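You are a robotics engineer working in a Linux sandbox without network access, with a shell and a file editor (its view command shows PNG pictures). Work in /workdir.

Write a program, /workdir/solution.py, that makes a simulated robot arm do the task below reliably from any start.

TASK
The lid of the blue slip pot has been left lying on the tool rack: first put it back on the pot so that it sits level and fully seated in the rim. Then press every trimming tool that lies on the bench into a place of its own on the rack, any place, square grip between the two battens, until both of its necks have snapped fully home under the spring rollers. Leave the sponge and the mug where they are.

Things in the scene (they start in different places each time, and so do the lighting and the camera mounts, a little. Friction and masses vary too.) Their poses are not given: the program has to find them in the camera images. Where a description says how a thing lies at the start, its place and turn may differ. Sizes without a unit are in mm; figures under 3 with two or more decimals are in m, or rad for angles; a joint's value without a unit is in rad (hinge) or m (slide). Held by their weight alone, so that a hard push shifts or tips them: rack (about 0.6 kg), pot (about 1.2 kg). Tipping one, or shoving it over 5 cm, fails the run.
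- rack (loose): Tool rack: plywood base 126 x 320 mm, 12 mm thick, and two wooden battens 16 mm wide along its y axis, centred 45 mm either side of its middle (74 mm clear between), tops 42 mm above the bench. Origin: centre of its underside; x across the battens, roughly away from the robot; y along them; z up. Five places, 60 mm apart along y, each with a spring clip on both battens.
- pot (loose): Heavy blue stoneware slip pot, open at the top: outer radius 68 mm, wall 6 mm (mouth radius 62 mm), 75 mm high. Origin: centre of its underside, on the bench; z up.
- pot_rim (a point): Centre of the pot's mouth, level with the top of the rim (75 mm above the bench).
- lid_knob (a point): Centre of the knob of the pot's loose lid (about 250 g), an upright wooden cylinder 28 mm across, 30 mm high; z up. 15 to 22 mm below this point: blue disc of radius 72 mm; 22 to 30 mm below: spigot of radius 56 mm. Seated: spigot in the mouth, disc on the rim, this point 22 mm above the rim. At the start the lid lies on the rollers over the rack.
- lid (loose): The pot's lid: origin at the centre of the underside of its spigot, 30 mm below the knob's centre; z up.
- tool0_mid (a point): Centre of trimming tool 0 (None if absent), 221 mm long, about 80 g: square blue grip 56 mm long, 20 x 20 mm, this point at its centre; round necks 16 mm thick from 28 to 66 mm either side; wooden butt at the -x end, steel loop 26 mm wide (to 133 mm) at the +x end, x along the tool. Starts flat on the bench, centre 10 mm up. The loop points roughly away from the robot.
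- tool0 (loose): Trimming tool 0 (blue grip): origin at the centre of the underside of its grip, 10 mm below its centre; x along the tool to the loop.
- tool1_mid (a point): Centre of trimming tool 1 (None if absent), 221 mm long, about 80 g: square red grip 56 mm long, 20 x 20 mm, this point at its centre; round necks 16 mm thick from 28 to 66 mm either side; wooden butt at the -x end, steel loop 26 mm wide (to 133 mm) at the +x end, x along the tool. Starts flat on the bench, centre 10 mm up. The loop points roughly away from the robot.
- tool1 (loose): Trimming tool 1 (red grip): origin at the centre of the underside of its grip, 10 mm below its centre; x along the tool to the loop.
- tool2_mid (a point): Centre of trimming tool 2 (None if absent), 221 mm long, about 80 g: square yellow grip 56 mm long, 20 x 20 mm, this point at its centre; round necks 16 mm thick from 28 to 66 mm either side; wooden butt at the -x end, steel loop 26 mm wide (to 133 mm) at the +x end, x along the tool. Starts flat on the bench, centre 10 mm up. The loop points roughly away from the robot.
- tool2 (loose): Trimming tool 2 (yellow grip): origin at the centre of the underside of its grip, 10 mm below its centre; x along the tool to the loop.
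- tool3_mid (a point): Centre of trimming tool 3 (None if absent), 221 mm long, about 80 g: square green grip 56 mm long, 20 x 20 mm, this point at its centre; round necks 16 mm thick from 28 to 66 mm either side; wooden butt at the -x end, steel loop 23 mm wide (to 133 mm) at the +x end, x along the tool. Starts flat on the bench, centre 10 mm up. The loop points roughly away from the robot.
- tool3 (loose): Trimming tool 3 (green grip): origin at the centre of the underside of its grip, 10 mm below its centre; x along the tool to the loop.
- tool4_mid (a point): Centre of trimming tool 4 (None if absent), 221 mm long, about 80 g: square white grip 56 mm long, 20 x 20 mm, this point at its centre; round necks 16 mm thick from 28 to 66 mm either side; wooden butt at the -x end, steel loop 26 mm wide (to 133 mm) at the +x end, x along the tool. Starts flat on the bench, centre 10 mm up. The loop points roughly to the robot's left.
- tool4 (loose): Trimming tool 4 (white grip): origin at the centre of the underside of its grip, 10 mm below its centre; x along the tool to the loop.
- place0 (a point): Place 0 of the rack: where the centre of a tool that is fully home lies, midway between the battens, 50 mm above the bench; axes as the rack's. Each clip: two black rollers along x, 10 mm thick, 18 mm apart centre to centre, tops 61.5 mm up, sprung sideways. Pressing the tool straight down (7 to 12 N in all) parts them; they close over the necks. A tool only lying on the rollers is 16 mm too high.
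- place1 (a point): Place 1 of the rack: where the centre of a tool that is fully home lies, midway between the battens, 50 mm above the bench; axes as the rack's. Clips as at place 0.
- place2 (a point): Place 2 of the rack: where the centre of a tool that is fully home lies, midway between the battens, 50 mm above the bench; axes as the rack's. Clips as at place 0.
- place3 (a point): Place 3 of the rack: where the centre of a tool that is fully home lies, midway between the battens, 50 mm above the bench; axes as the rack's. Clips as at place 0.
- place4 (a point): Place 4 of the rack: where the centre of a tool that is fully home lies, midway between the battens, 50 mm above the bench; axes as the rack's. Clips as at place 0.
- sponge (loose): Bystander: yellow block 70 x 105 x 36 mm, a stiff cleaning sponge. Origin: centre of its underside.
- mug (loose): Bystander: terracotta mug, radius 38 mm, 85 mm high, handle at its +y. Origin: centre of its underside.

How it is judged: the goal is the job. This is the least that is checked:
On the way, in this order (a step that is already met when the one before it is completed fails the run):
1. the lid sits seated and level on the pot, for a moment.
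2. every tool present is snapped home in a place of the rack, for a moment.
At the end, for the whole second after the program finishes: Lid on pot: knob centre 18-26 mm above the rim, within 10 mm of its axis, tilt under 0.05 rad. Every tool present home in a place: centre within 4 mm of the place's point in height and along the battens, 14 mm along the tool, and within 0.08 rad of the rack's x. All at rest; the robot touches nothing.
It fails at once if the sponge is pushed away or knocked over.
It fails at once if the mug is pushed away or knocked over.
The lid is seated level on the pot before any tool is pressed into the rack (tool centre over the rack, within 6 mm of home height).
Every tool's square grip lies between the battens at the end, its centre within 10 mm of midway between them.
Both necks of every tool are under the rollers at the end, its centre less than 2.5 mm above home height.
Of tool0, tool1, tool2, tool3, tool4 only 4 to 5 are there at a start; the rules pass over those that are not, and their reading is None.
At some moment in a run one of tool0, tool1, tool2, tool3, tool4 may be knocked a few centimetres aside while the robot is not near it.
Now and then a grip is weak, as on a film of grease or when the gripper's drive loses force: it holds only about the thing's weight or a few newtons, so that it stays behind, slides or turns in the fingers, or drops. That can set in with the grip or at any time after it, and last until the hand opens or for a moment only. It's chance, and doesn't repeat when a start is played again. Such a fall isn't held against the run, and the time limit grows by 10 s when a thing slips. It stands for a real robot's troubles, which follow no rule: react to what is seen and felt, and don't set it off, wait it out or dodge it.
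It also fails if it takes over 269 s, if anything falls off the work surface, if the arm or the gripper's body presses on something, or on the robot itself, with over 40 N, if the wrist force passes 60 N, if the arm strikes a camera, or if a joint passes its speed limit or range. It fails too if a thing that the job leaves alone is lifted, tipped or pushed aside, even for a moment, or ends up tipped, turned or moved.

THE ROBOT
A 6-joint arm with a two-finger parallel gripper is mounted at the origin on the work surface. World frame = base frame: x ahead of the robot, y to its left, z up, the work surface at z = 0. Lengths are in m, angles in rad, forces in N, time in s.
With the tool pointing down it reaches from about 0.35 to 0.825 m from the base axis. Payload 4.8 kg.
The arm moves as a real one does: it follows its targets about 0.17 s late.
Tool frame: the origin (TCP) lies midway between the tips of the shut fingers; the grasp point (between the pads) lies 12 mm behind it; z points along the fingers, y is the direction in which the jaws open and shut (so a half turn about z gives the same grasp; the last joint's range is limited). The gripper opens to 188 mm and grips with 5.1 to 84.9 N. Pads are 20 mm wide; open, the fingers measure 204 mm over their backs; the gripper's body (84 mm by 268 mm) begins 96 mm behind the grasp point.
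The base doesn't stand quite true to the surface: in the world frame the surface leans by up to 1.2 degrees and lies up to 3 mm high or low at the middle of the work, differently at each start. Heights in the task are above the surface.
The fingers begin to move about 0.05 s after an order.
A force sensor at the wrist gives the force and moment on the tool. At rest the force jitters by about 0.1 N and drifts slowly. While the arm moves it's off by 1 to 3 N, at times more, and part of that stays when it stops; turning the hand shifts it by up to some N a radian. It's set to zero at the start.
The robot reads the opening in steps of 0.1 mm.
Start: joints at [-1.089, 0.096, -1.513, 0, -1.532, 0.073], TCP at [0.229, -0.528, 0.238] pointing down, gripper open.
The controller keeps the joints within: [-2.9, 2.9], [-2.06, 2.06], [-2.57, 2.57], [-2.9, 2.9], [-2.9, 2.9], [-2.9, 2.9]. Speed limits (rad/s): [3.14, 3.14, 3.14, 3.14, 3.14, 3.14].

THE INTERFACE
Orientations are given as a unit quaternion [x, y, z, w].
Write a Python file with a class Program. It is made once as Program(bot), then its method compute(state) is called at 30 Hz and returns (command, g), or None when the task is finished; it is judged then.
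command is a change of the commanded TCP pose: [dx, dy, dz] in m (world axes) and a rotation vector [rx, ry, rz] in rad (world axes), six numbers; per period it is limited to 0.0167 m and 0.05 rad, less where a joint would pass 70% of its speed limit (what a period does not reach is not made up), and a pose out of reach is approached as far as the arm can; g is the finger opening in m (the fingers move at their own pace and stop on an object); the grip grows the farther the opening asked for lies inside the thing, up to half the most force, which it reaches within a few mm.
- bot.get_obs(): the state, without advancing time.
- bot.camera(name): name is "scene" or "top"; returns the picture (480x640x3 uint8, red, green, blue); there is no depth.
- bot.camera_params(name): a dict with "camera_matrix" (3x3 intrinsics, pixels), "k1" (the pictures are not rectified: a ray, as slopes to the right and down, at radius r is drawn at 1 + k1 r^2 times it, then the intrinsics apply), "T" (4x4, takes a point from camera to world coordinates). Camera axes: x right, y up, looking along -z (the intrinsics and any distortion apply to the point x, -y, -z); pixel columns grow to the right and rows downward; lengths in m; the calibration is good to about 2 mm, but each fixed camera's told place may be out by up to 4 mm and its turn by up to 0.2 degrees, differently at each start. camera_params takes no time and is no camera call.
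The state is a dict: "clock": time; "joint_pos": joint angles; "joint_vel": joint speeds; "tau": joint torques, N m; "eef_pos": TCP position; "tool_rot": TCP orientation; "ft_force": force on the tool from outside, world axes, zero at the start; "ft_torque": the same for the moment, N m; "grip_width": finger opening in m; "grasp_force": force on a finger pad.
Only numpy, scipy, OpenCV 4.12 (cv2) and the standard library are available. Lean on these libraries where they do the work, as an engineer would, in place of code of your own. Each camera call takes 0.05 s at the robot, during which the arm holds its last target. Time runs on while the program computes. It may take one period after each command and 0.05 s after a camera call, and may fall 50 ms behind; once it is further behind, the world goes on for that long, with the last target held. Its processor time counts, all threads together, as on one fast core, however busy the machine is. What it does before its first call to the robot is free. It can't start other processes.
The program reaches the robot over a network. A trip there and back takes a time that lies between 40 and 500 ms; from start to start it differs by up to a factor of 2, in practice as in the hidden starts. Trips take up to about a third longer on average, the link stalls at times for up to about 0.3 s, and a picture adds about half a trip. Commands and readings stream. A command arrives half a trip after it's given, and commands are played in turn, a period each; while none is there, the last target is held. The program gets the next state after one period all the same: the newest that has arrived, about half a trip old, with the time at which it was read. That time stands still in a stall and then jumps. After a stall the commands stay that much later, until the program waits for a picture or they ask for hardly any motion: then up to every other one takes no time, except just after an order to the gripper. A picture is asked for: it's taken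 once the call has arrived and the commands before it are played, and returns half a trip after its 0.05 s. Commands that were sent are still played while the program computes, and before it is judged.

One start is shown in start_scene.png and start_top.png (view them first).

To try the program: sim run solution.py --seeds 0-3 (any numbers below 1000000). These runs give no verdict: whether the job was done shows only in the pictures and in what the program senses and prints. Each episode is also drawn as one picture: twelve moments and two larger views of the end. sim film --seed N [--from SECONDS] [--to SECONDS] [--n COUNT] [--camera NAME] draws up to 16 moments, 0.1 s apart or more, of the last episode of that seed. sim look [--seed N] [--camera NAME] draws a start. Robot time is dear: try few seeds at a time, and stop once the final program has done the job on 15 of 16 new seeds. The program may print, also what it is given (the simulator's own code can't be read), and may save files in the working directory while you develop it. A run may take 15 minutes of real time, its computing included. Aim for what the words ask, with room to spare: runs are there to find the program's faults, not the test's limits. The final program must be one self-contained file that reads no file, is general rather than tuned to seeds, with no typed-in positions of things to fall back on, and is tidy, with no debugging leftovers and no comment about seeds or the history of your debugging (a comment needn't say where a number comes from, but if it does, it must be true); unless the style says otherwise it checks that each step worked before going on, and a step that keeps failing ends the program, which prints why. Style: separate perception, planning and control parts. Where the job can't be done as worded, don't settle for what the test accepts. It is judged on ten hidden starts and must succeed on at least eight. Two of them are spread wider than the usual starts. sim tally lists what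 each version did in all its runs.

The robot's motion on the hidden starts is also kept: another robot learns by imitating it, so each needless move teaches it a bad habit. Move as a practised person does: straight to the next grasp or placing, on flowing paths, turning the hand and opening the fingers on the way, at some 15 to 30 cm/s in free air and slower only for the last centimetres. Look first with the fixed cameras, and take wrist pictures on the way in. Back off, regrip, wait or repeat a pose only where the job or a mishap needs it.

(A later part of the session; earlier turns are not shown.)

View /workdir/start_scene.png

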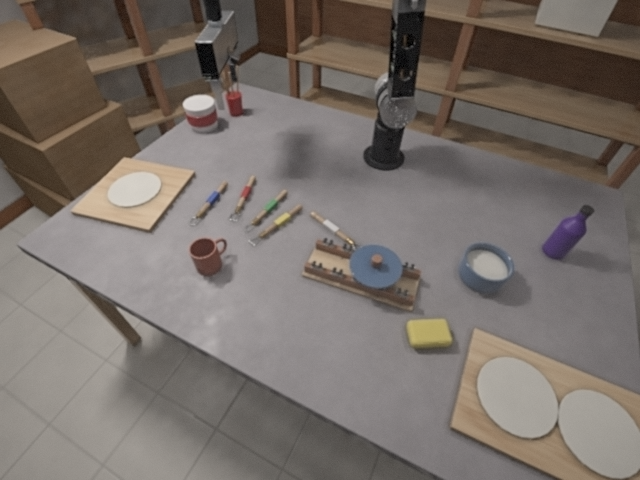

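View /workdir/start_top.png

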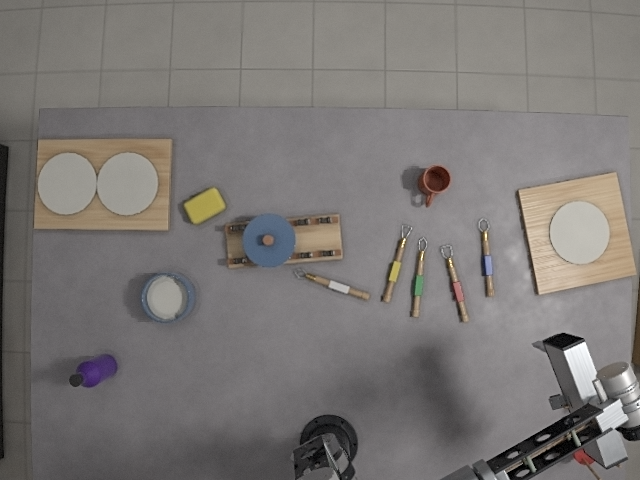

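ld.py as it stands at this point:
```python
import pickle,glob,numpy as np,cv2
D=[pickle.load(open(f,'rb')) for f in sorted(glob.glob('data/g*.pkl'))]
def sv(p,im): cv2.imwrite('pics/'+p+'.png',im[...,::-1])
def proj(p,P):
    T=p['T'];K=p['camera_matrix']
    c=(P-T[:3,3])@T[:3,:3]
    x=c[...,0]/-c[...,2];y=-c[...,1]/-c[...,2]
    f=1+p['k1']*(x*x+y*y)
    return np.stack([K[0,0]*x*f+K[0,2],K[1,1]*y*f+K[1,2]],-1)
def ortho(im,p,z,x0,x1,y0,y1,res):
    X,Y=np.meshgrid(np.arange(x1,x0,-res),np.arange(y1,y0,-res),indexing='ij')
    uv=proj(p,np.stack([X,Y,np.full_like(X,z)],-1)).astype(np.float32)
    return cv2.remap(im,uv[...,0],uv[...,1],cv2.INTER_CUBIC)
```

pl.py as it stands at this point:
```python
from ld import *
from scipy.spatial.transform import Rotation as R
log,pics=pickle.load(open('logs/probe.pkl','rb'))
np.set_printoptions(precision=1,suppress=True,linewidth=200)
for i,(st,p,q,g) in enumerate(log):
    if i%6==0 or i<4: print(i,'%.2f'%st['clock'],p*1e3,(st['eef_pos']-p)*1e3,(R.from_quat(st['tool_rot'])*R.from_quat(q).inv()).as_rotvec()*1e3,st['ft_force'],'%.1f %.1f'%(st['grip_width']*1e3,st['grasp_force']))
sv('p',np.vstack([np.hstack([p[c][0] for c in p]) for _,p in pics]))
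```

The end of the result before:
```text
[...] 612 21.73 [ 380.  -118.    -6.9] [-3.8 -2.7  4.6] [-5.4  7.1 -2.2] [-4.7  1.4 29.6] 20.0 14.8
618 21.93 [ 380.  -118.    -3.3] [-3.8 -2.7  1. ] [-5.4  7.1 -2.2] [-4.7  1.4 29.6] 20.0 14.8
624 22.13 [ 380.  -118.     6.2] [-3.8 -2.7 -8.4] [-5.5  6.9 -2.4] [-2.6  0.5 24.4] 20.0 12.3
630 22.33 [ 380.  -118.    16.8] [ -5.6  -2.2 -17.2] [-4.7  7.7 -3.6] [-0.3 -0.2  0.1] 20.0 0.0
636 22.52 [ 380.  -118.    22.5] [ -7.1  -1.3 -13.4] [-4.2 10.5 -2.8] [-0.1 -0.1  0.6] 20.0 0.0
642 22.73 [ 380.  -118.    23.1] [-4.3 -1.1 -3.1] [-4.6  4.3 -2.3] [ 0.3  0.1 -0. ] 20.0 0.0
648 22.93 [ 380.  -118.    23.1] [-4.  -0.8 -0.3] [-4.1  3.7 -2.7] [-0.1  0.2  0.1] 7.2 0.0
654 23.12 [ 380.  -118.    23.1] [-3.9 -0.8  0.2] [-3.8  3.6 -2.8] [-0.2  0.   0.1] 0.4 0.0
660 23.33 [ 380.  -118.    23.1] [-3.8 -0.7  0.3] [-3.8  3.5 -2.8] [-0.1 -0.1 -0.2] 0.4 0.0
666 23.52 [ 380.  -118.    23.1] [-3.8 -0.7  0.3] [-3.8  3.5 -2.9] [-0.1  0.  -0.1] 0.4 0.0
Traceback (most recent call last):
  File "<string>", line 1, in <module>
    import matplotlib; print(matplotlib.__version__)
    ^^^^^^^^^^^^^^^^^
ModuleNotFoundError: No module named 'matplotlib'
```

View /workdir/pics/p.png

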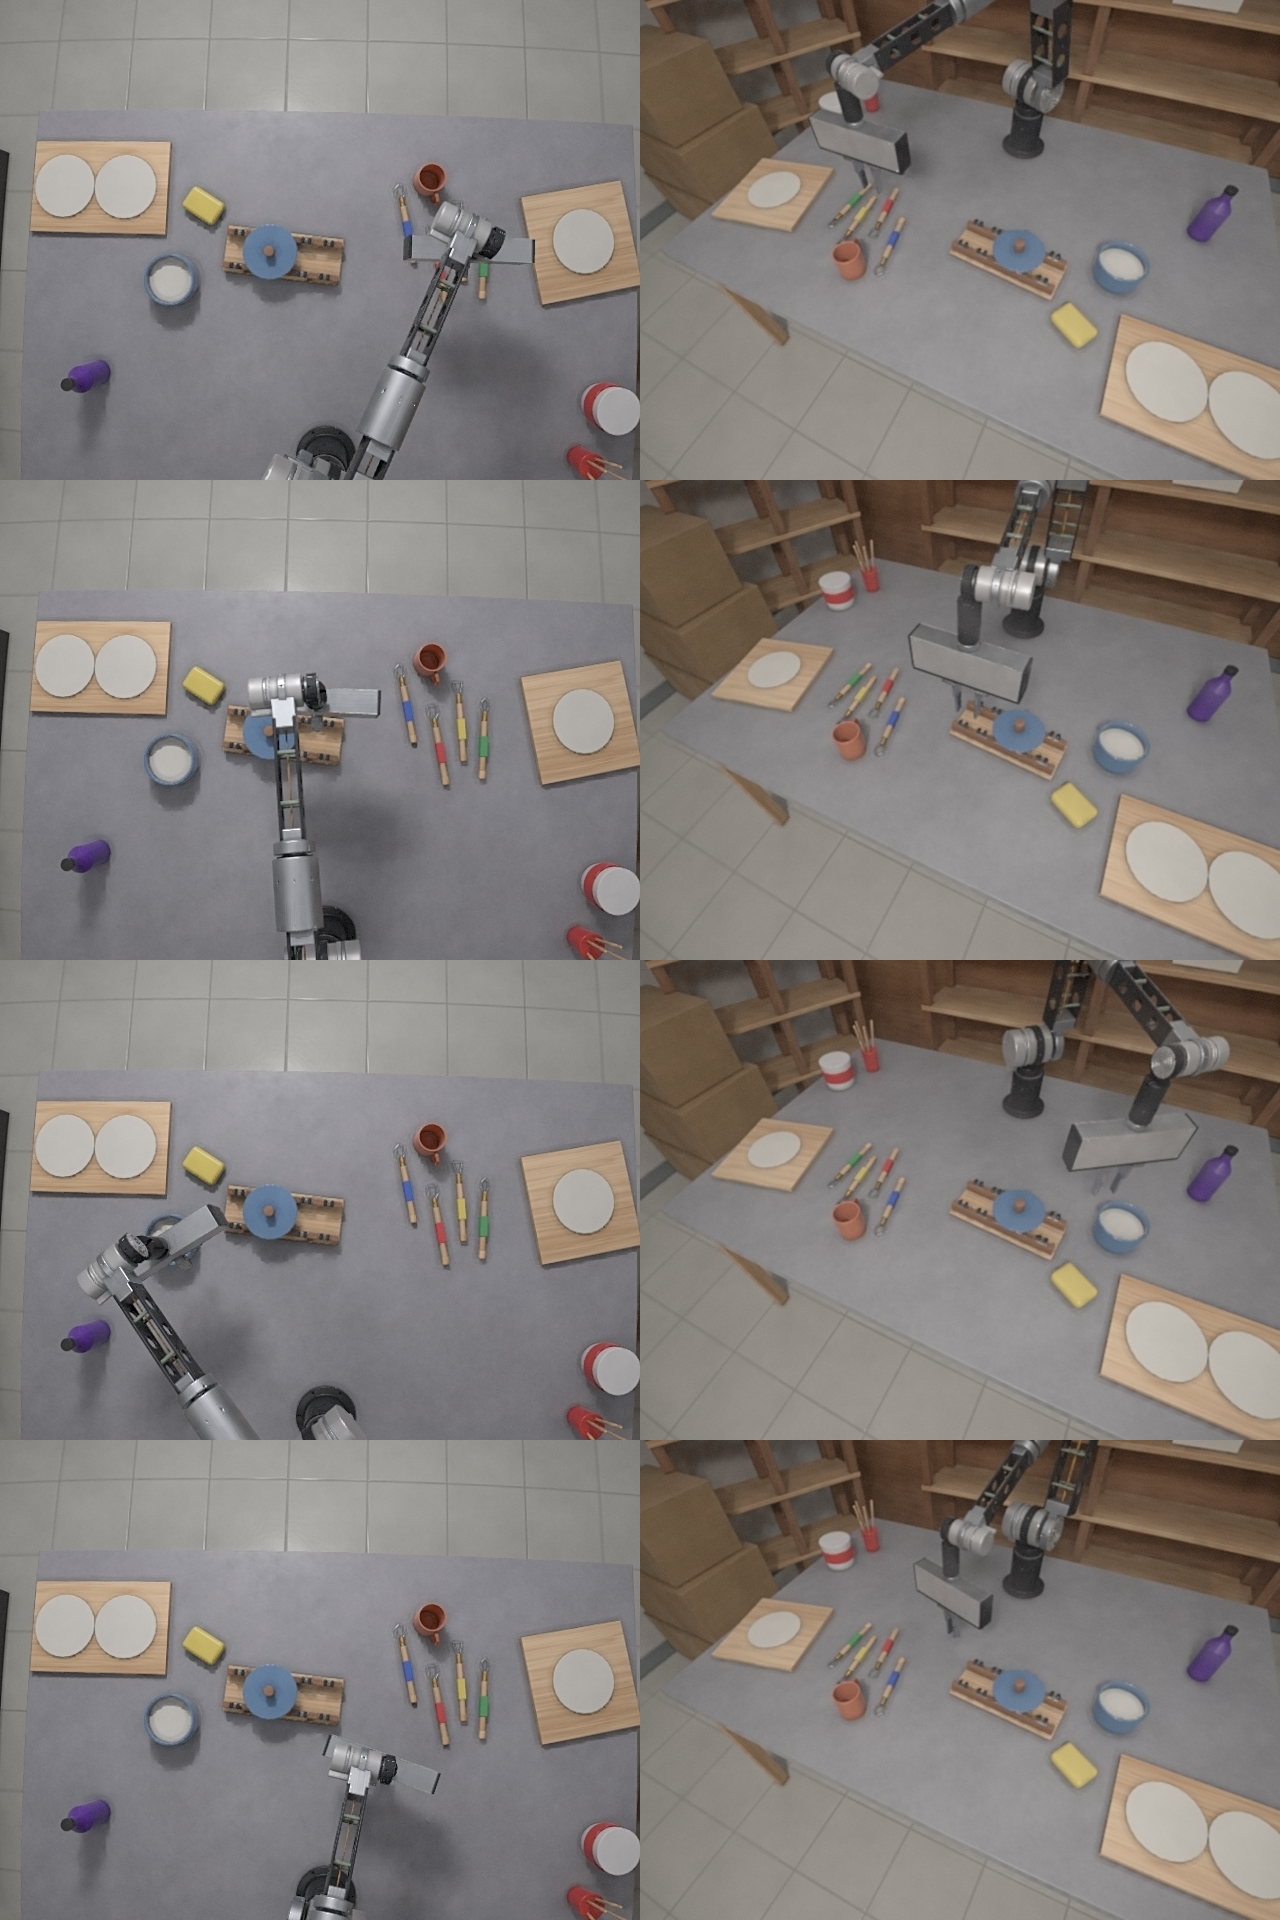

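```bash
cd /workdir; cat > perc.py <<'E'
"""Put the lid back on the slip pot, then snap every trimming tool into the rack.

Perception  fits solid models to the two fixed cameras and keeps the things, the
            bench and the cameras' own errors in one Kalman filter.
Planning    chooses the next job, the grasp, the place and the height of each move.
Control     streams smooth moves and force-guarded descents to the arm.
Task        ties the three together, checks each step and recovers from mishaps.
"""
from collections import Counter, namedtuple

import cv2
import numpy as np
from scipy.ndimage import maximum_filter
from scipy.spatial.transform import Rotation

cv2.setNumThreads(1)

MM = 1e-3
FREE = np.inf


# ================================================================== geometry

def pose(position=(0, 0, 0), rotvec=(0, 0, 0)):
    """Homogeneous transform; stacked arguments give a stack of transforms."""
    position, rotvec = np.broadcast_arrays(np.array(position, float), np.array(rotvec, float))
    T = np.zeros(position.shape[:-1] + (4, 4))
    T[..., :3, :3] = Rotation.from_rotvec(rotvec.copy()).as_matrix()
    T[..., :3, 3] = position
    T[..., 3, 3] = 1
    return T


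def flat_pose(x, y, z, yaw=0.0):
    x, y, z, yaw = np.broadcast_arrays(x, y, z, yaw)
    return pose(np.stack([x, y, z], -1), np.stack([0 * yaw, 0 * yaw, yaw], -1))


def nudge(T, twist):
    """T moved by a small shift and turn given in its own axes."""
    return T @ pose(twist[..., :3], twist[..., 3:])


def between(a, b):
    return np.linalg.inv(a) @ b


def coordinates(T):
    """x, y, z, roll, pitch, yaw."""
    return np.r_[T[:3, 3], Rotation.from_matrix(T[:3, :3]).as_euler("xyz")]


def transform(T, points):
    return points @ np.swapaxes(T[..., :3, :3], -1, -2) + T[..., None, :3, 3]


def heading(T):
    return np.arctan2(T[1, 0], T[0, 0])


def wrap(angle):
    return (angle + np.pi) % (2 * np.pi) - np.pi


def ramp(value, low, high):
    return np.clip((value - low) / (high - low), 0, 1)


def spread(x, y, z, roll, pitch, yaw):
    """Six standard deviations, given in mm and rad."""
    return np.array([x * MM, y * MM, z * MM, roll, pitch, yaw])


def grid(xs, ys, zs):
    """All combinations of coordinates given in mm."""
    return np.stack(np.meshgrid(xs, ys, zs), -1).reshape(-1, 3) * MM


def ring(radius, z, count=24):
    angles = np.linspace(0, 2 * np.pi, count, endpoint=False)
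    return np.c_[radius * np.cos(angles), radius * np.sin(angles), np.full(count, z)] * MM


# ==================================================================== models

# Colour of a material against the grey bench, as log(R/B) and log(G/sqrt(RB)),
# and the hue error it is allowed.
MATERIALS = {
    "blue": (-0.50, -0.10, 0.20), "red": (0.55, -0.25, 0.15), "yellow": (0.50, 0.18, 0.15),
    "green": (-0.05, 0.28, 0.50), "white": (0.0, 0.0, 0.0), "grey": (0.0, 0.0, 0.0),
    "wood": (0.32, 0.02, 0.20), "brass": (0.45, 0.09, 0.12), "glaze": (-0.24, 0.0, 0.20),
    "terracotta": (0.60, -0.13, 0.10),
}

Part = namedtuple("Part", "vertices material fitted")      # a convex solid
Patch = namedtuple("Patch", "points material wanted floor")  # colour expected (or not) at points
Model = namedtuple("Model", "parts patches rest_height")

TOOL_COLOURS = ("blue", "red", "yellow", "green", "white")
GRIP_WIDTH = 20 * MM
KNOB_WIDTH = 28 * MM
PLACES = np.arange(-2, 3) * 60 * MM
HOME_HEIGHT = 50 * MM
ON_ROLLERS = 16 * MM                # above home
LID_ON_RACK = 91.5 * MM             # heights of the knob's centre
LID_SEATED = 97 * MM
SPIGOT_DEPTH = 8 * MM
FINGER_THICKNESS = 8 * MM


def box(xs, ys, zs, material, fitted=True):
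    return Part(grid(xs, ys, zs), material, fitted)


def drum(radius, zs, material, fitted=True):
    return Part(np.vstack([ring(radius, z, 48) for z in zs]), material, fitted)


def rod(radius, xs, material, fitted=True):
    return Part(np.vstack([ring(radius, x, 12) for x in xs])[:, [2, 0, 1]], material, fitted)


def tool_model(colour):
    return Model(
        [box((-28, 28), (-10, 10), (-10, 10), colour),
         rod(8, (-70, -28), "wood"), rod(8, (28, 66), "wood"), rod(9.5, (-88, -70), "wood"),
         rod(6, (66, 90), "brass", False), box((90, 133), (-13, 13), (-2, 2), "grey", False)],
        [Patch(grid((-22, -11, 0, 11, 22), (-4, 4), 0), colour, True, 0),
         Patch(grid((-35, -46, -57, -68, -79), (-2, 2), 0), "wood", True, 0),
         Patch(grid((35, 47, 60), (-2, 2), 0), "wood", True, 0),
         Patch(grid((71, 76, 81), 0, 0), "brass", True, 0.8),
         Patch(grid((-80, -68, 68, 80), (-19, 19), 0), "wood", False, 0.3)],
        10 * MM)


LID = Model(
    [drum(72, (-22, -15), "glaze"), drum(14, (-15, 15), "wood"), drum(56, (-30, -22), "glaze", False)],
    [Patch(np.vstack([ring(40, -15, 12), ring(65, -15)]), "glaze", True, 0),
     Patch(np.vstack([ring(7, 12, 6), ring(4, -5, 3)]), "wood", True, 0),
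     Patch(ring(80, -18), "glaze", False, 0.3)],
    30 * MM)

POT = Model(
    [drum(68, (0, 75), "glaze")],
    [Patch(ring(64, 70, 32), "glaze", True, 0),
     Patch(ring(35, 70, 12), "grey", True, 0),
     Patch(ring(84, 60), "glaze", False, 0.3)],
    0.0)

RACK = Model(
    [box((-63, 63), (-160, 160), (0, 12), "wood")]
    + [box((x - 8, x + 8), (-160, 160), (12, 42), "wood") for x in (-45, 45)]
    + [box((x - 8, x + 8), (y - 17, y + 17), (42, 61.5), "grey", False)
       for x in (-45, 45) for y in PLACES / MM],
    [Patch(grid((-57, -20, 20, 57), (side * 150, side * 90), 12), "wood", True, 0) for side in (-1, 1)]
    + [Patch(grid((-50, -20, 20, 50), (-172, 172), 12), "wood", False, 0.1),
       Patch(grid((-73, 73), (-150, -120, -90, 90, 120, 150), 12), "wood", False, 0.1)],
    0.0)

# The bystanders are only avoided, so each is a drum that holds it at any turn.
MUG = Model([drum(66, (0, 85), "terracotta", False)],
            [Patch(np.vstack([ring(14, 50, 8), ring(28, 50, 16)]), "terracotta", True, 0)], 0.0)
SPONGE = Model([drum(64, (0, 36), "yellow", False)],
               [Patch(np.vstack([ring(14, 36, 8), ring(32, 36, 16)]), "yellow", True, 0)], 0.0)


def hand_parts(opening):
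    """The gripper, in a frame at the fingertips with z up and the jaws along y."""
    inner, outer = opening / 2 / MM, (opening / 2 + FINGER_THICKNESS) / MM
    return ([box((-11, 11), (side * inner, side * outer), (0, 108), "grey", False) for side in (-1, 1)]
            + [box((-42, 42), (-134, 134), (108, 210), "grey", False)])


class Body:
    """Anything with a pose: a thing, the bench, a camera or the hand."""

    def __init__(self, name, T, model=None):
        self.name, self.pose, self.model = name, T, model

    def solids(self):
        return [(transform(self.pose, part.vertices), part) for part in self.model.parts]


# ================================================================ perception

class Camera(Body):
    def __init__(self, name, params):
        super().__init__(name, np.array(params["T"], float))
        self.matrix, self.k1 = np.array(params["camera_matrix"], float), params["k1"]

    def project(self, points):
        local = (points - self.pose[:3, 3]) @ self.pose[:3, :3]
        x, y = -local[..., 0] / local[..., 2], local[..., 1] / local[..., 2]
        scale = 1 + self.k1 * (x * x + y * y)
        K = self.matrix
        return np.stack([K[0, 0] * x * scale + K[0, 2], K[1, 1] * y * scale + K[1, 2]], -1)

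    def cast(self, pixels, plane):
        """Where the rays through the pixels meet the xy plane of a pose, in its axes."""
        slopes = cv2.undistortPoints(np.reshape(pixels, (-1, 1, 2)).astype(float), self.matrix,
                                     np.array([self.k1, 0, 0, 0]))[:, 0]
        eye = between(plane, self.pose)
        rays = np.c_[slopes[:, 0], -slopes[:, 1], -np.ones(len(slopes))] @ eye[:3, :3].T
        return eye[:3, 3] - rays * eye[2, 3] / rays[:, 2:]


def likeness(colours, material):
    """0 to 1 for samples of (red, green, blue, brightness round about)."""
    red, green, blue, around = np.moveaxis(np.log(colours + 0.1), -1, 0)
    u, v = red - blue, green - (red + blue) / 2
    if material in ("white", "grey"):
        neutral = ramp(np.hypot(u, 1.5 * v), 0.25, 0.12)
        return neutral if material == "grey" else neutral * ramp(green - around, -0.04, 0.14)
    mu, mv, tolerance = MATERIALS[material]
    size = mu * mu + mv * mv
    along, across = (u * mu + v * mv) / size, (v * mu - u * mv) / size
    return ramp(along, 0.2, 0.75) * ramp(np.abs(across) / np.maximum(along, 0.1), 1.6 * tolerance, 0.6 * tolerance)


class View:
    """One picture, white-balanced on the bench, and the solids of the hand in it."""

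    def __init__(self, camera, image, hand_solids):
        self.camera, self.hand_solids = camera, hand_solids
        self.image = image.astype(np.float32)
        bench = self.sample(camera.project(grid(np.arange(250, 800, 25), np.arange(-450, 450, 25), 0)))
        balanced = cv2.transform(self.image, np.diag(1 / np.median(bench, axis=0)))
        self.image = cv2.merge([balanced, cv2.blur(balanced[..., 1], (21, 21))])

    def sample(self, pixels):
        where = pixels.reshape(len(pixels), -1, 2).astype(np.float32)
        values = cv2.remap(self.image, where, None, cv2.INTER_LINEAR, borderMode=cv2.BORDER_REPLICATE)
        return values.reshape(pixels.shape[:-1] + (-1,))

    def score(self, model, poses):
        """How well the picture's colours agree with the model at each pose, 0 to 1."""
        total = 1.0
        for patch in model.patches:
            colours = self.sample(self.camera.project(transform(poses, patch.points)))
            share = likeness(colours, patch.material).mean(-1)
            total = total * (patch.floor + (1 - patch.floor) * (share if patch.wanted else 1 - share))
        return np.sqrt(total)

    def spots(self, model, plane, count=40):
        """Likely places of a model's origin: peaks of its first patch, swept through all turns."""
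        step = 4 * MM
        xs, ys = np.arange(0.1, 0.95, step), np.arange(-0.75, 0.75, step)
        patch = model.patches[0]
        cells = np.stack(np.meshgrid(xs, ys, [patch.points[:, 2].mean()], indexing="ij"), -1)[:, :, 0]
        colour = likeness(self.sample(self.camera.project(transform(plane, cells))), patch.material)
        swept = transform(flat_pose(0, 0, 0, np.linspace(0, np.pi, 24)), patch.points).reshape(-1, 3)
        reach = int(np.abs(swept[:, :2]).max() / step) + 1
        kernel = np.histogram2d(swept[:, 0], swept[:, 1], (np.arange(-reach, reach + 2) - 0.5) * step)[0]
        response = cv2.filter2D(colour, -1, kernel / kernel.sum())
        peaks = (response == maximum_filter(response, 5)) & (response > 0.05)
        return cells[peaks][np.argsort(-response[peaks])[:count], :2]

    def outline(self, body, others):
        """Points on the body's visible colour boundaries: own position, pixel, outward normal
        and the direction in which the colour changes there."""
        zoom, eye = 3, self.camera.pose[:3, 3]
        own = body.solids()
        solids = own + [solid for other in others for solid in other.solids()] + self.hand_solids
        centres = np.array([vertices.mean(0) for vertices, _ in solids])
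        order = np.argsort(centres[:, 2] - 0.02 * np.linalg.norm(centres - eye, axis=1))
        pixels = [self.camera.project(vertices) for vertices, _ in solids]
        hulls = [cv2.convexHull(p.astype(np.float32), returnPoints=False)[:, 0] for p in pixels]

        own_pixels = np.vstack(pixels[:len(own)])
        corner = own_pixels.min(0) - 8
        canvas = np.zeros((zoom * (own_pixels.max(0) + 8 - corner))[::-1].astype(int), np.uint8)
        for layer, i in enumerate(order, 1):
            cv2.fillConvexPoly(canvas, np.rint((pixels[i][hulls[i]] - corner) * zoom).astype(np.int32), layer)
        layers = np.argsort(order) + 1
        colours = np.array([(0, 0)] + [MATERIALS[solids[i][1].material][:2] for i in order])

        def layer_at(p):
            column, row = np.rint((p - corner) * zoom).astype(int).T
            return canvas[row, column]

        found = []
        for (_, part), p, hull, layer in zip(own, pixels, hulls, layers):
            if not part.fitted:
                continue
            loop = np.r_[hull, hull[0]]
            sides = np.diff(p[loop], axis=0)
            lengths = np.linalg.norm(sides, axis=1)
            run = np.r_[0, np.cumsum(lengths)]
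            stations = np.arange(0.5, run[-1], max(1.2, run[-1] / 130))
            side = np.searchsorted(run, stations) - 1
            share = ((stations - run[side]) / lengths[side])[:, None]
            points = part.vertices[loop[side]] * (1 - share) + part.vertices[loop[side + 1]] * share
            at = self.camera.project(transform(body.pose, points))
            normals = sides[side][:, ::-1] * (1, -1) / lengths[side, None]
            outside = layer_at(at + normals)
            change = colours[layer] - colours[outside]
            clean = (layer_at(at - 0.7 * normals) == layer) & (outside < layer)
            clean &= np.all(colours[layer_at(at - 2 * normals)] == colours[layer], axis=1)
            clean &= np.all(colours[layer_at(at + 2.2 * normals)] == colours[outside], axis=1)
            clean &= np.any(change != 0, axis=1) | (part.material == "white") & (outside == 0)
            change = change / np.maximum(np.linalg.norm(change, axis=1, keepdims=True), 1e-9)
            found.append([array[clean] for array in (points, at, normals, change)])
        return [np.vstack(arrays) for arrays in zip(*found)]

    def edge_strength(self, pixels, normals, change):
        step = self.sample(pixels - 0.6 * normals[:, None]) - self.sample(pixels + 0.6 * normals[:, None])
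        red, green, blue = step[..., 0], step[..., 1], step[..., 2]
        chroma = (red - blue) * change[:, :1] + 1.5 * (green - (red + blue) / 2) * change[:, 1:]
        return chroma + LUM * np.abs(red + green + blue) / 3

    def edge_offsets(self, at, normals, change, reach):
        """Distance along each normal to the picture's edge, and the trust in it. The outline is
        first slid as a whole by up to `reach` pixels."""
        shifts = np.stack(np.meshgrid(*[np.arange(-reach, reach + 1.0)] * 2), -1).reshape(-1, 2)
        strength = np.minimum(self.edge_strength(at[:, None] + shifts, normals, change), 0.2).mean(0)
        shift = shifts[np.argmax(strength - 0.0003 * np.sum(shifts ** 2, axis=1))]
        steps = np.arange(-2, 2.1, 0.5)
        profile = self.edge_strength(at[:, None] + shift + normals[:, None] * steps[:, None], normals, change)
        peak = profile.argmax(1)
        inner = np.clip(peak, 1, len(steps) - 2)
        before, top, after = (profile[np.arange(len(at)), inner + k] for k in (-1, 0, 1))
        fine = np.clip(0.5 * (after - before) / np.maximum(2 * top - before - after, 1e-6), -1, 1)
        return normals @ shift + steps[inner] + 0.5 * fine, ramp(top, 0.02, 0.06) * (peak == inner)

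LUM = 0.2


class Filter:
    """Kalman filter over the poses of bodies; each has six errors in its own axes."""

    def __init__(self):
        self.bodies, self.covariance = [], np.zeros((0, 0))

    def slots(self, *bodies):
        return np.concatenate([6 * self.bodies.index(body) + np.arange(6) for body in bodies])

    def reset(self, body, sigma):
        """Forget all that is known of the body along the axes for which sigma is not zero."""
        if body not in self.bodies:
            self.bodies.append(body)
            self.covariance = np.pad(self.covariance, (0, 6))
        slots = self.slots(body)[sigma > 0]
        self.covariance[slots] = self.covariance[:, slots] = 0
        self.loosen(body, sigma)

    def loosen(self, body, sigma):
        slots = self.slots(body)
        self.covariance[slots, slots] += sigma ** 2

    def save(self):
        return [body.pose for body in self.bodies], self.covariance.copy()

    def restore(self, saved):
        for body, T in zip(self.bodies, saved[0]):
            body.pose = T
        self.covariance = saved[1].copy()

    def gain(self, slots, information):
        P = self.covariance
        return P[:, slots] @ np.linalg.inv(np.eye(len(slots)) + information @ P[np.ix_(slots, slots)])

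    def move(self, errors):
        poses = nudge(np.array([body.pose for body in self.bodies]), errors.reshape(-1, 6))
        for body, T in zip(self.bodies, poses):
            body.pose = T

    def shrink(self, slots, information):
        P = self.covariance - self.gain(slots, information) @ information @ self.covariance[slots]
        self.covariance = (P + P.T) / 2

    def relate(self, a, b, wanted, sigma):
        """Take in that b's coordinates in a's frame are `wanted`, within sigma."""
        T = between(a.pose, b.pose)
        R, lever = T[:3, :3], np.cross(np.eye(3), T[:3, 3])
        zero = np.zeros((3, 3))
        jacobian = np.block([[-np.eye(3), lever, R, zero], [zero, -R.T, zero, np.eye(3)]]) / sigma[:, None]
        slots, information = self.slots(a, b), jacobian.T @ jacobian
        self.move(self.gain(slots, information) @ jacobian.T @ (wrap(wanted - coordinates(T)) / sigma))
        self.shrink(slots, information)


class Sighting:
    """A body's outline matched to one view, as a linear measurement of body and camera."""
    EDGE_NOISE, SHIFT_BIAS, SWELL_BIAS = 0.7, 0.22, 0.4     # pixels

    def __init__(self, view, body, others, reach):
        points, at, normals, change = view.outline(body, others)
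        self.camera, self.size = view.camera, len(points)
        if self.size == 0:
            return
        self.offsets, self.trust = view.edge_offsets(at, normals, change, reach)
        world = transform(body.pose, points)
        moved = view.camera.project(world[:, None] + MM * np.eye(3)) - at[:, None]
        gradient = np.einsum("nkp,np->nk", moved, normals) / MM
        of_body, of_camera = gradient @ body.pose[:3, :3], -gradient @ self.camera.pose[:3, :3]
        in_camera = transform(np.linalg.inv(self.camera.pose), world)
        self.jacobian = np.c_[of_body, np.cross(points, of_body), of_camera, np.cross(in_camera, of_camera)]
        self.biases = np.c_[self.SHIFT_BIAS * normals, np.full(self.size, self.SWELL_BIAS)]
        self.weights, self.misses = self.trust, self.offsets

    def precision(self):
        """The Jacobian's transpose times the inverse noise, with the shared biases taken out."""
        w = self.weights / self.EDGE_NOISE ** 2
        J, B = self.jacobian.T * w, self.biases.T * w
        self.bias_gain = np.linalg.solve(np.eye(3) + B @ self.biases, B)
        return J - J @ self.biases @ self.bias_gain

    def reweigh(self, errors):
        misses = self.offsets - self.jacobian @ errors
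        self.misses = misses - self.biases @ np.clip(self.bias_gain @ misses, -2, 2)
        self.weights = self.trust / (1 + (self.misses / 0.6) ** 2)

    def support(self):
        return np.mean(self.trust * (np.abs(self.misses) < 0.9))


class NotFound(Exception):
    pass


class Scene:
    """What is known of the bench and the things on it."""
    SEEN = 0.45         # least colour score of a thing that is there
    SUPPORTED = 0.5     # least share of a fitted outline that must lie on edges

    def __init__(self, bot):
        self.filter = Filter()
        self.random = np.random.default_rng(0)
        self.cameras = {name: Camera(name, bot.camera_params(name)) for name in ("top", "scene")}
        for camera in self.cameras.values():
            self.filter.reset(camera, spread(2.3, 2.3, 2.3, 0.002, 0.002, 0.002))
        self.bench = Body("bench", pose((0.55, 0, 0)))
        self.filter.reset(self.bench, spread(0, 0, 1.8, 0.011, 0.011, 0))
        self.things, self.tools = [], []
        self.lid = self.pot = self.rack = None

    def on_bench(self, body):
        """The body's coordinates in the bench's frame."""
        return coordinates(between(self.bench.pose, body.pose))

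    def level(self, height):
        """The plane at a height above the bench, with its origin near the robot's base."""
        return self.bench.pose @ pose((-self.bench.pose[0, 3], 0, height))

    def rest(self, body, height, slack=0.3):
        self.filter.relate(self.bench, body, np.array([0, 0, height, 0, 0, 0]),
                           spread(FREE, FREE, slack, slack / 100, slack / 100, FREE))

    def climb(self, model, views, start, sigma, rounds=5):
        """Cross-entropy search for the pose with the best colours, from a start pose."""
        twists = self.random.normal(size=(600, 6)) * sigma
        twists[0] = 0
        for _ in range(rounds):
            poses = nudge(start, twists)
            scores = np.mean([view.score(model, poses) for view in views], axis=0)
            elite = twists[np.argsort(-scores)[:16]]
            mean = elite.mean(0)
            twists = np.vstack([elite, mean + self.random.normal(size=(120, 16)) @ (elite - mean) * 0.33])
        return nudge(start, mean), scores.max()

    def scan(self, model, view, height, yaws=(0.0,), prior=lambda poses: 1.0):
        """The best level pose of a model at a height, anywhere in the view, and its score."""
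        plane = self.level(height)
        spots = view.spots(model, plane)
        if len(spots) == 0:
            return plane, 0.0
        poses = plane @ flat_pose(spots[:, :1], spots[:, 1:], 0, np.array(yaws)).reshape(-1, 4, 4)
        best = poses[np.argmax(view.score(model, poses) * prior(poses))]
        return self.climb(model, [view], best, spread(4, 4, 0, 0, 0, 0.05 * (len(yaws) > 1)), rounds=3)

    def fit(self, body, views, reach=2, rounds=2):
        """Update the filter with the body's outline; returns the share of it found in the views."""
        kalman, saved = self.filter, self.filter.save()
        others = [thing for thing in self.things if thing is not body
                  and np.linalg.norm(thing.pose[:3, 3] - body.pose[:3, 3]) < 0.3]
        slots = kalman.slots(body, *self.cameras.values())
        errors = np.zeros(len(kalman.covariance))
        for turn in range(rounds):
            sightings = [Sighting(view, body, others, 1 if turn else reach) for view in views]
            sightings = [sighting for sighting in sightings if sighting.size >= 12]
            if not sightings:
                kalman.restore(saved)
                return 0.0
            start = errors
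            for _ in range(4):
                information, pull = np.zeros((len(slots),) * 2), np.zeros(len(slots))
                for sighting in sightings:
                    used = kalman.slots(body, sighting.camera)
                    rows = np.r_[0:6, np.flatnonzero(np.isin(slots, used[6:]))]
                    precision = sighting.precision()
                    information[np.ix_(rows, rows)] += precision @ sighting.jacobian
                    pull[rows] += precision @ (sighting.offsets + sighting.jacobian @ start[used])
                errors = kalman.gain(slots, information) @ pull
                for sighting in sightings:
                    sighting.reweigh((errors - start)[kalman.slots(body, sighting.camera)])
            kalman.restore(saved)
            kalman.move(errors)
        kalman.shrink(slots, information)
        self.last = sightings
        return np.average([s.support() for s in sightings], weights=[s.size for s in sightings])

    def add(self, name, model, found, least=SEEN):
        T, score = found
        print(name, round(score, 2), end="; ")
        if score < least:
            return None
        body = Body(name, T, model)
        self.things.append(body)
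        self.filter.reset(body, spread(30, 30, 30, 0.1, 0.1, 0.2))
        return body

    def discover(self, top, side):
        """Find everything in the first two views, and from them the lie of the bench."""
        self.lid = self.add("lid", LID, self.scan(LID, top, LID_ON_RACK))
        self.pot = self.add("pot", POT, self.scan(POT, top, 0))
        if self.lid is None or self.pot is None:
            raise NotFound("the lid or the pot is not to be seen")
        under_lid = self.lid.pose @ flat_pose(0, 0, -LID_ON_RACK, np.radians(np.arange(-88, 90, 4)))
        poses = (under_lid[:, None] @ pose(grid((-16, -8, 0, 8, 16), np.arange(-120, 121, 8), 0))).reshape(-1, 4, 4)
        best = poses[np.argmax(top.score(RACK, poses))]
        self.rack = self.add("rack", RACK, self.climb(RACK, [top], best, spread(4, 4, 0, 0, 0, 0.03)))
        if self.rack is None:
            raise NotFound("the rack is not to be seen under the lid")
        for colour in TOOL_COLOURS:
            model = tool_model(colour)
            yaws = np.radians(np.arange(-85, 90, 5) + (90 if colour == "white" else 0))
            tool = self.add(colour + " tool", model, self.scan(model, top, model.rest_height, yaws))
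            if tool:
                self.tools.append(tool)
        fitted = [self.rack, self.pot, self.lid] + self.tools
        for name, model in (("mug", MUG), ("sponge", SPONGE)):
            self.add(name, model, self.scan(model, top, 0))
        for body in self.things:
            if body is self.lid:
                self.rest(body, LID_ON_RACK, slack=1.0)
            else:
                self.rest(body, body.model.rest_height)
        self.sup = {}
        for body in fitted:
            self.sup[body.name] = self.fit(body, [top, side], reach=5)
E
cat > t1.py <<'E'
from ld import *
import perc,time,sys
from perc import *
np.set_printoptions(precision=1,suppress=True,linewidth=200)
class B:
    def __init__(s,d): s.d=d
    def camera_params(s,n): return s.d[n+'_p']
def draw(im,view,sc,z=4,bodies=None):
    im=cv2.resize(im,None,fx=z,fy=z,interpolation=cv2.INTER_CUBIC)
    for b in bodies or sc.things:
        if not any(p.fitted for p in b.model.parts): continue
        pts,at,n,ch=view.outline(b,[o for o in sc.things if o is not b])
        for p in at: cv2.circle(im,tuple(np.rint((p+.5)*z-.5).astype(int)),1,(0,255,0),-1)
    return im
if __name__=='__main__':
  perc.LUM=float(sys.argv[1]); allr={}
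  for i,d in enumerate(D):
    t=time.process_time(); sc=Scene(B(d)); v=[View(sc.cameras[c],d[c][0],[]) for c in('top','scene')]
    sc.discover(*v); t=time.process_time()-t
    print('\n',i,'t %.2f'%t,'bench',coordinates(sc.bench.pose)[2:5]*1e3,np.array(list(sc.sup.values()))*100)
    if i==int(sys.argv[2]): sv('d',np.vstack([draw(d['top'][0],v[0],sc)[600:1400,400:2200],draw(d['scene'][0],v[1],sc)[600:1400,500:2300]]))
    for b in [sc.rack,sc.pot,sc.lid]+sc.tools:
        s=sc.filter.save(); T=b.pose; sc.filter.reset(b,spread(20,20,20,.01,.1,.1))
        for c in sc.cameras.values(): sc.filter.reset(c,np.full(6,1e-7))
        sc.fit(b,v); allr.setdefault(b.name,[]).append(coordinates(between(T,b.pose))*1e3); sc.filter.restore(s)
  for k,r in allr.items(): print(k,np.mean(r,0),np.std(r,0))
E
python3 t1.py 0.2 5; for l in 0 0.5; do python3 t1.py $l 99 | tail -8; done
python3 -c "
from ld import *
log,pics=pickle.load(open('logs/probe.pkl','rb'))
sv('g',np.hstack([cv2.resize(pics[i][1]['scene'][0][y:y+130,x:x+130],None,fx=6,fy=6,interpolation=cv2.INTER_CUBIC) for i,x,y in((2,420,140),(1,270,130))]))"
```

View /workdir/pics/d.png

View /workdir/pics/g.png

```text
Traceback (most recent call last):
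  File "/workdir/t1.py", line 19, in <module>
    sc.discover(*v); t=time.process_time()-t
    ~~~~~~~~~~~^^^^
  File "/workdir/perc.py", line 514, in discover
    self.lid = self.add("lid", LID, self.scan(LID, top, LID_ON_RACK))
                                    ~~~~~~~~~^^^^^^^^^^^^^^^^^^^^^^^
  File "/workdir/perc.py", line 467, in scan
    poses = plane @ flat_pose(spots[:, :1], spots[:, 1:], 0, np.array(yaws)).reshape(-1, 4, 4)
                    ~~~~~~~~~^^^^^^^^^^^^^^^^^^^^^^^^^^^^^^^^^^^^^^^^^^^^^^^
  File "/workdir/perc.py", line 36, in flat_pose
    return pose(np.stack([x, y, z], -1), np.stack([0 * yaw, 0 * yaw, yaw], -1))
  File "/workdir/perc.py", line 28, in pose
    T[..., :3, :3] = Rotation.from_rotvec(rotvec.copy()).as_matrix()
                     ~~~~~~~~~~~~~~~~~~~~^^^^^^^^^^^^^^^
  File "scipy/spatial/transform/_rotation.pyx", line 1280, in scipy.spatial.transform._rotation.Rotation.from_rotvec
ValueError: Expected `rot_vec` to have shape (3,) or (N, 3), got (34, 1, 3)
Traceback (most recent call last):
  File "/workdir/t1.py", line 19, in <module>
    sc.discover(*v); t=time.process_time()-t
    ~~~~~~~~~~~^^^^
  File "/workdir/perc.py", line 514, in discover
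    self.lid = self.add("lid", LID, self.scan(LID, top, LID_ON_RACK))
                                    ~~~~~~~~~^^^^^^^^^^^^^^^^^^^^^^^
  File "/workdir/perc.py", line 467, in scan
    poses = plane @ flat_pose(spots[:, :1], spots[:, 1:], 0, np.array(yaws)).reshape(-1, 4, 4)
                    ~~~~~~~~~^^^^^^^^^^^^^^^^^^^^^^^^^^^^^^^^^^^^^^^^^^^^^^^
  File "/workdir/perc.py", line 36, in flat_pose
    return pose(np.stack([x, y, z], -1), np.stack([0 * yaw, 0 * yaw, yaw], -1))
  File "/workdir/perc.py", line 28, in pose
    T[..., :3, :3] = Rotation.from_rotvec(rotvec.copy()).as_matrix()
                     ~~~~~~~~~~~~~~~~~~~~^^^^^^^^^^^^^^^
  File "scipy/spatial/transform/_rotation.pyx", line 1280, in scipy.spatial.transform._rotation.Rotation.from_rotvec
ValueError: Expected `rot_vec` to have shape (3,) or (N, 3), got (34, 1, 3)
Traceback (most recent call last):
  File "/workdir/t1.py", line 19, in <module>
    sc.discover(*v); t=time.process_time()-t
    ~~~~~~~~~~~^^^^
  File "/workdir/perc.py", line 514, in discover
    self.lid = self.add("lid", LID, self.scan(LID, top, LID_ON_RACK))
                                    ~~~~~~~~~^^^^^^^^^^^^^^^^^^^^^^^
  File "/workdir/perc.py", line 467, in scan
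    poses = plane @ flat_pose(spots[:, :1], spots[:, 1:], 0, np.array(yaws)).reshape(-1, 4, 4)
                    ~~~~~~~~~^^^^^^^^^^^^^^^^^^^^^^^^^^^^^^^^^^^^^^^^^^^^^^^
  File "/workdir/perc.py", line 36, in flat_pose
    return pose(np.stack([x, y, z], -1), np.stack([0 * yaw, 0 * yaw, yaw], -1))
  File "/workdir/perc.py", line 28, in pose
    T[..., :3, :3] = Rotation.from_rotvec(rotvec.copy()).as_matrix()
                     ~~~~~~~~~~~~~~~~~~~~^^^^^^^^^^^^^^^
  File "scipy/spatial/transform/_rotation.pyx", line 1280, in scipy.spatial.transform._rotation.Rotation.from_rotvec
ValueError: Expected `rot_vec` to have shape (3,) or (N, 3), got (34, 1, 3)
```

```text
The path /workdir/pics/d.png does not exist. Please provide a valid path.
```

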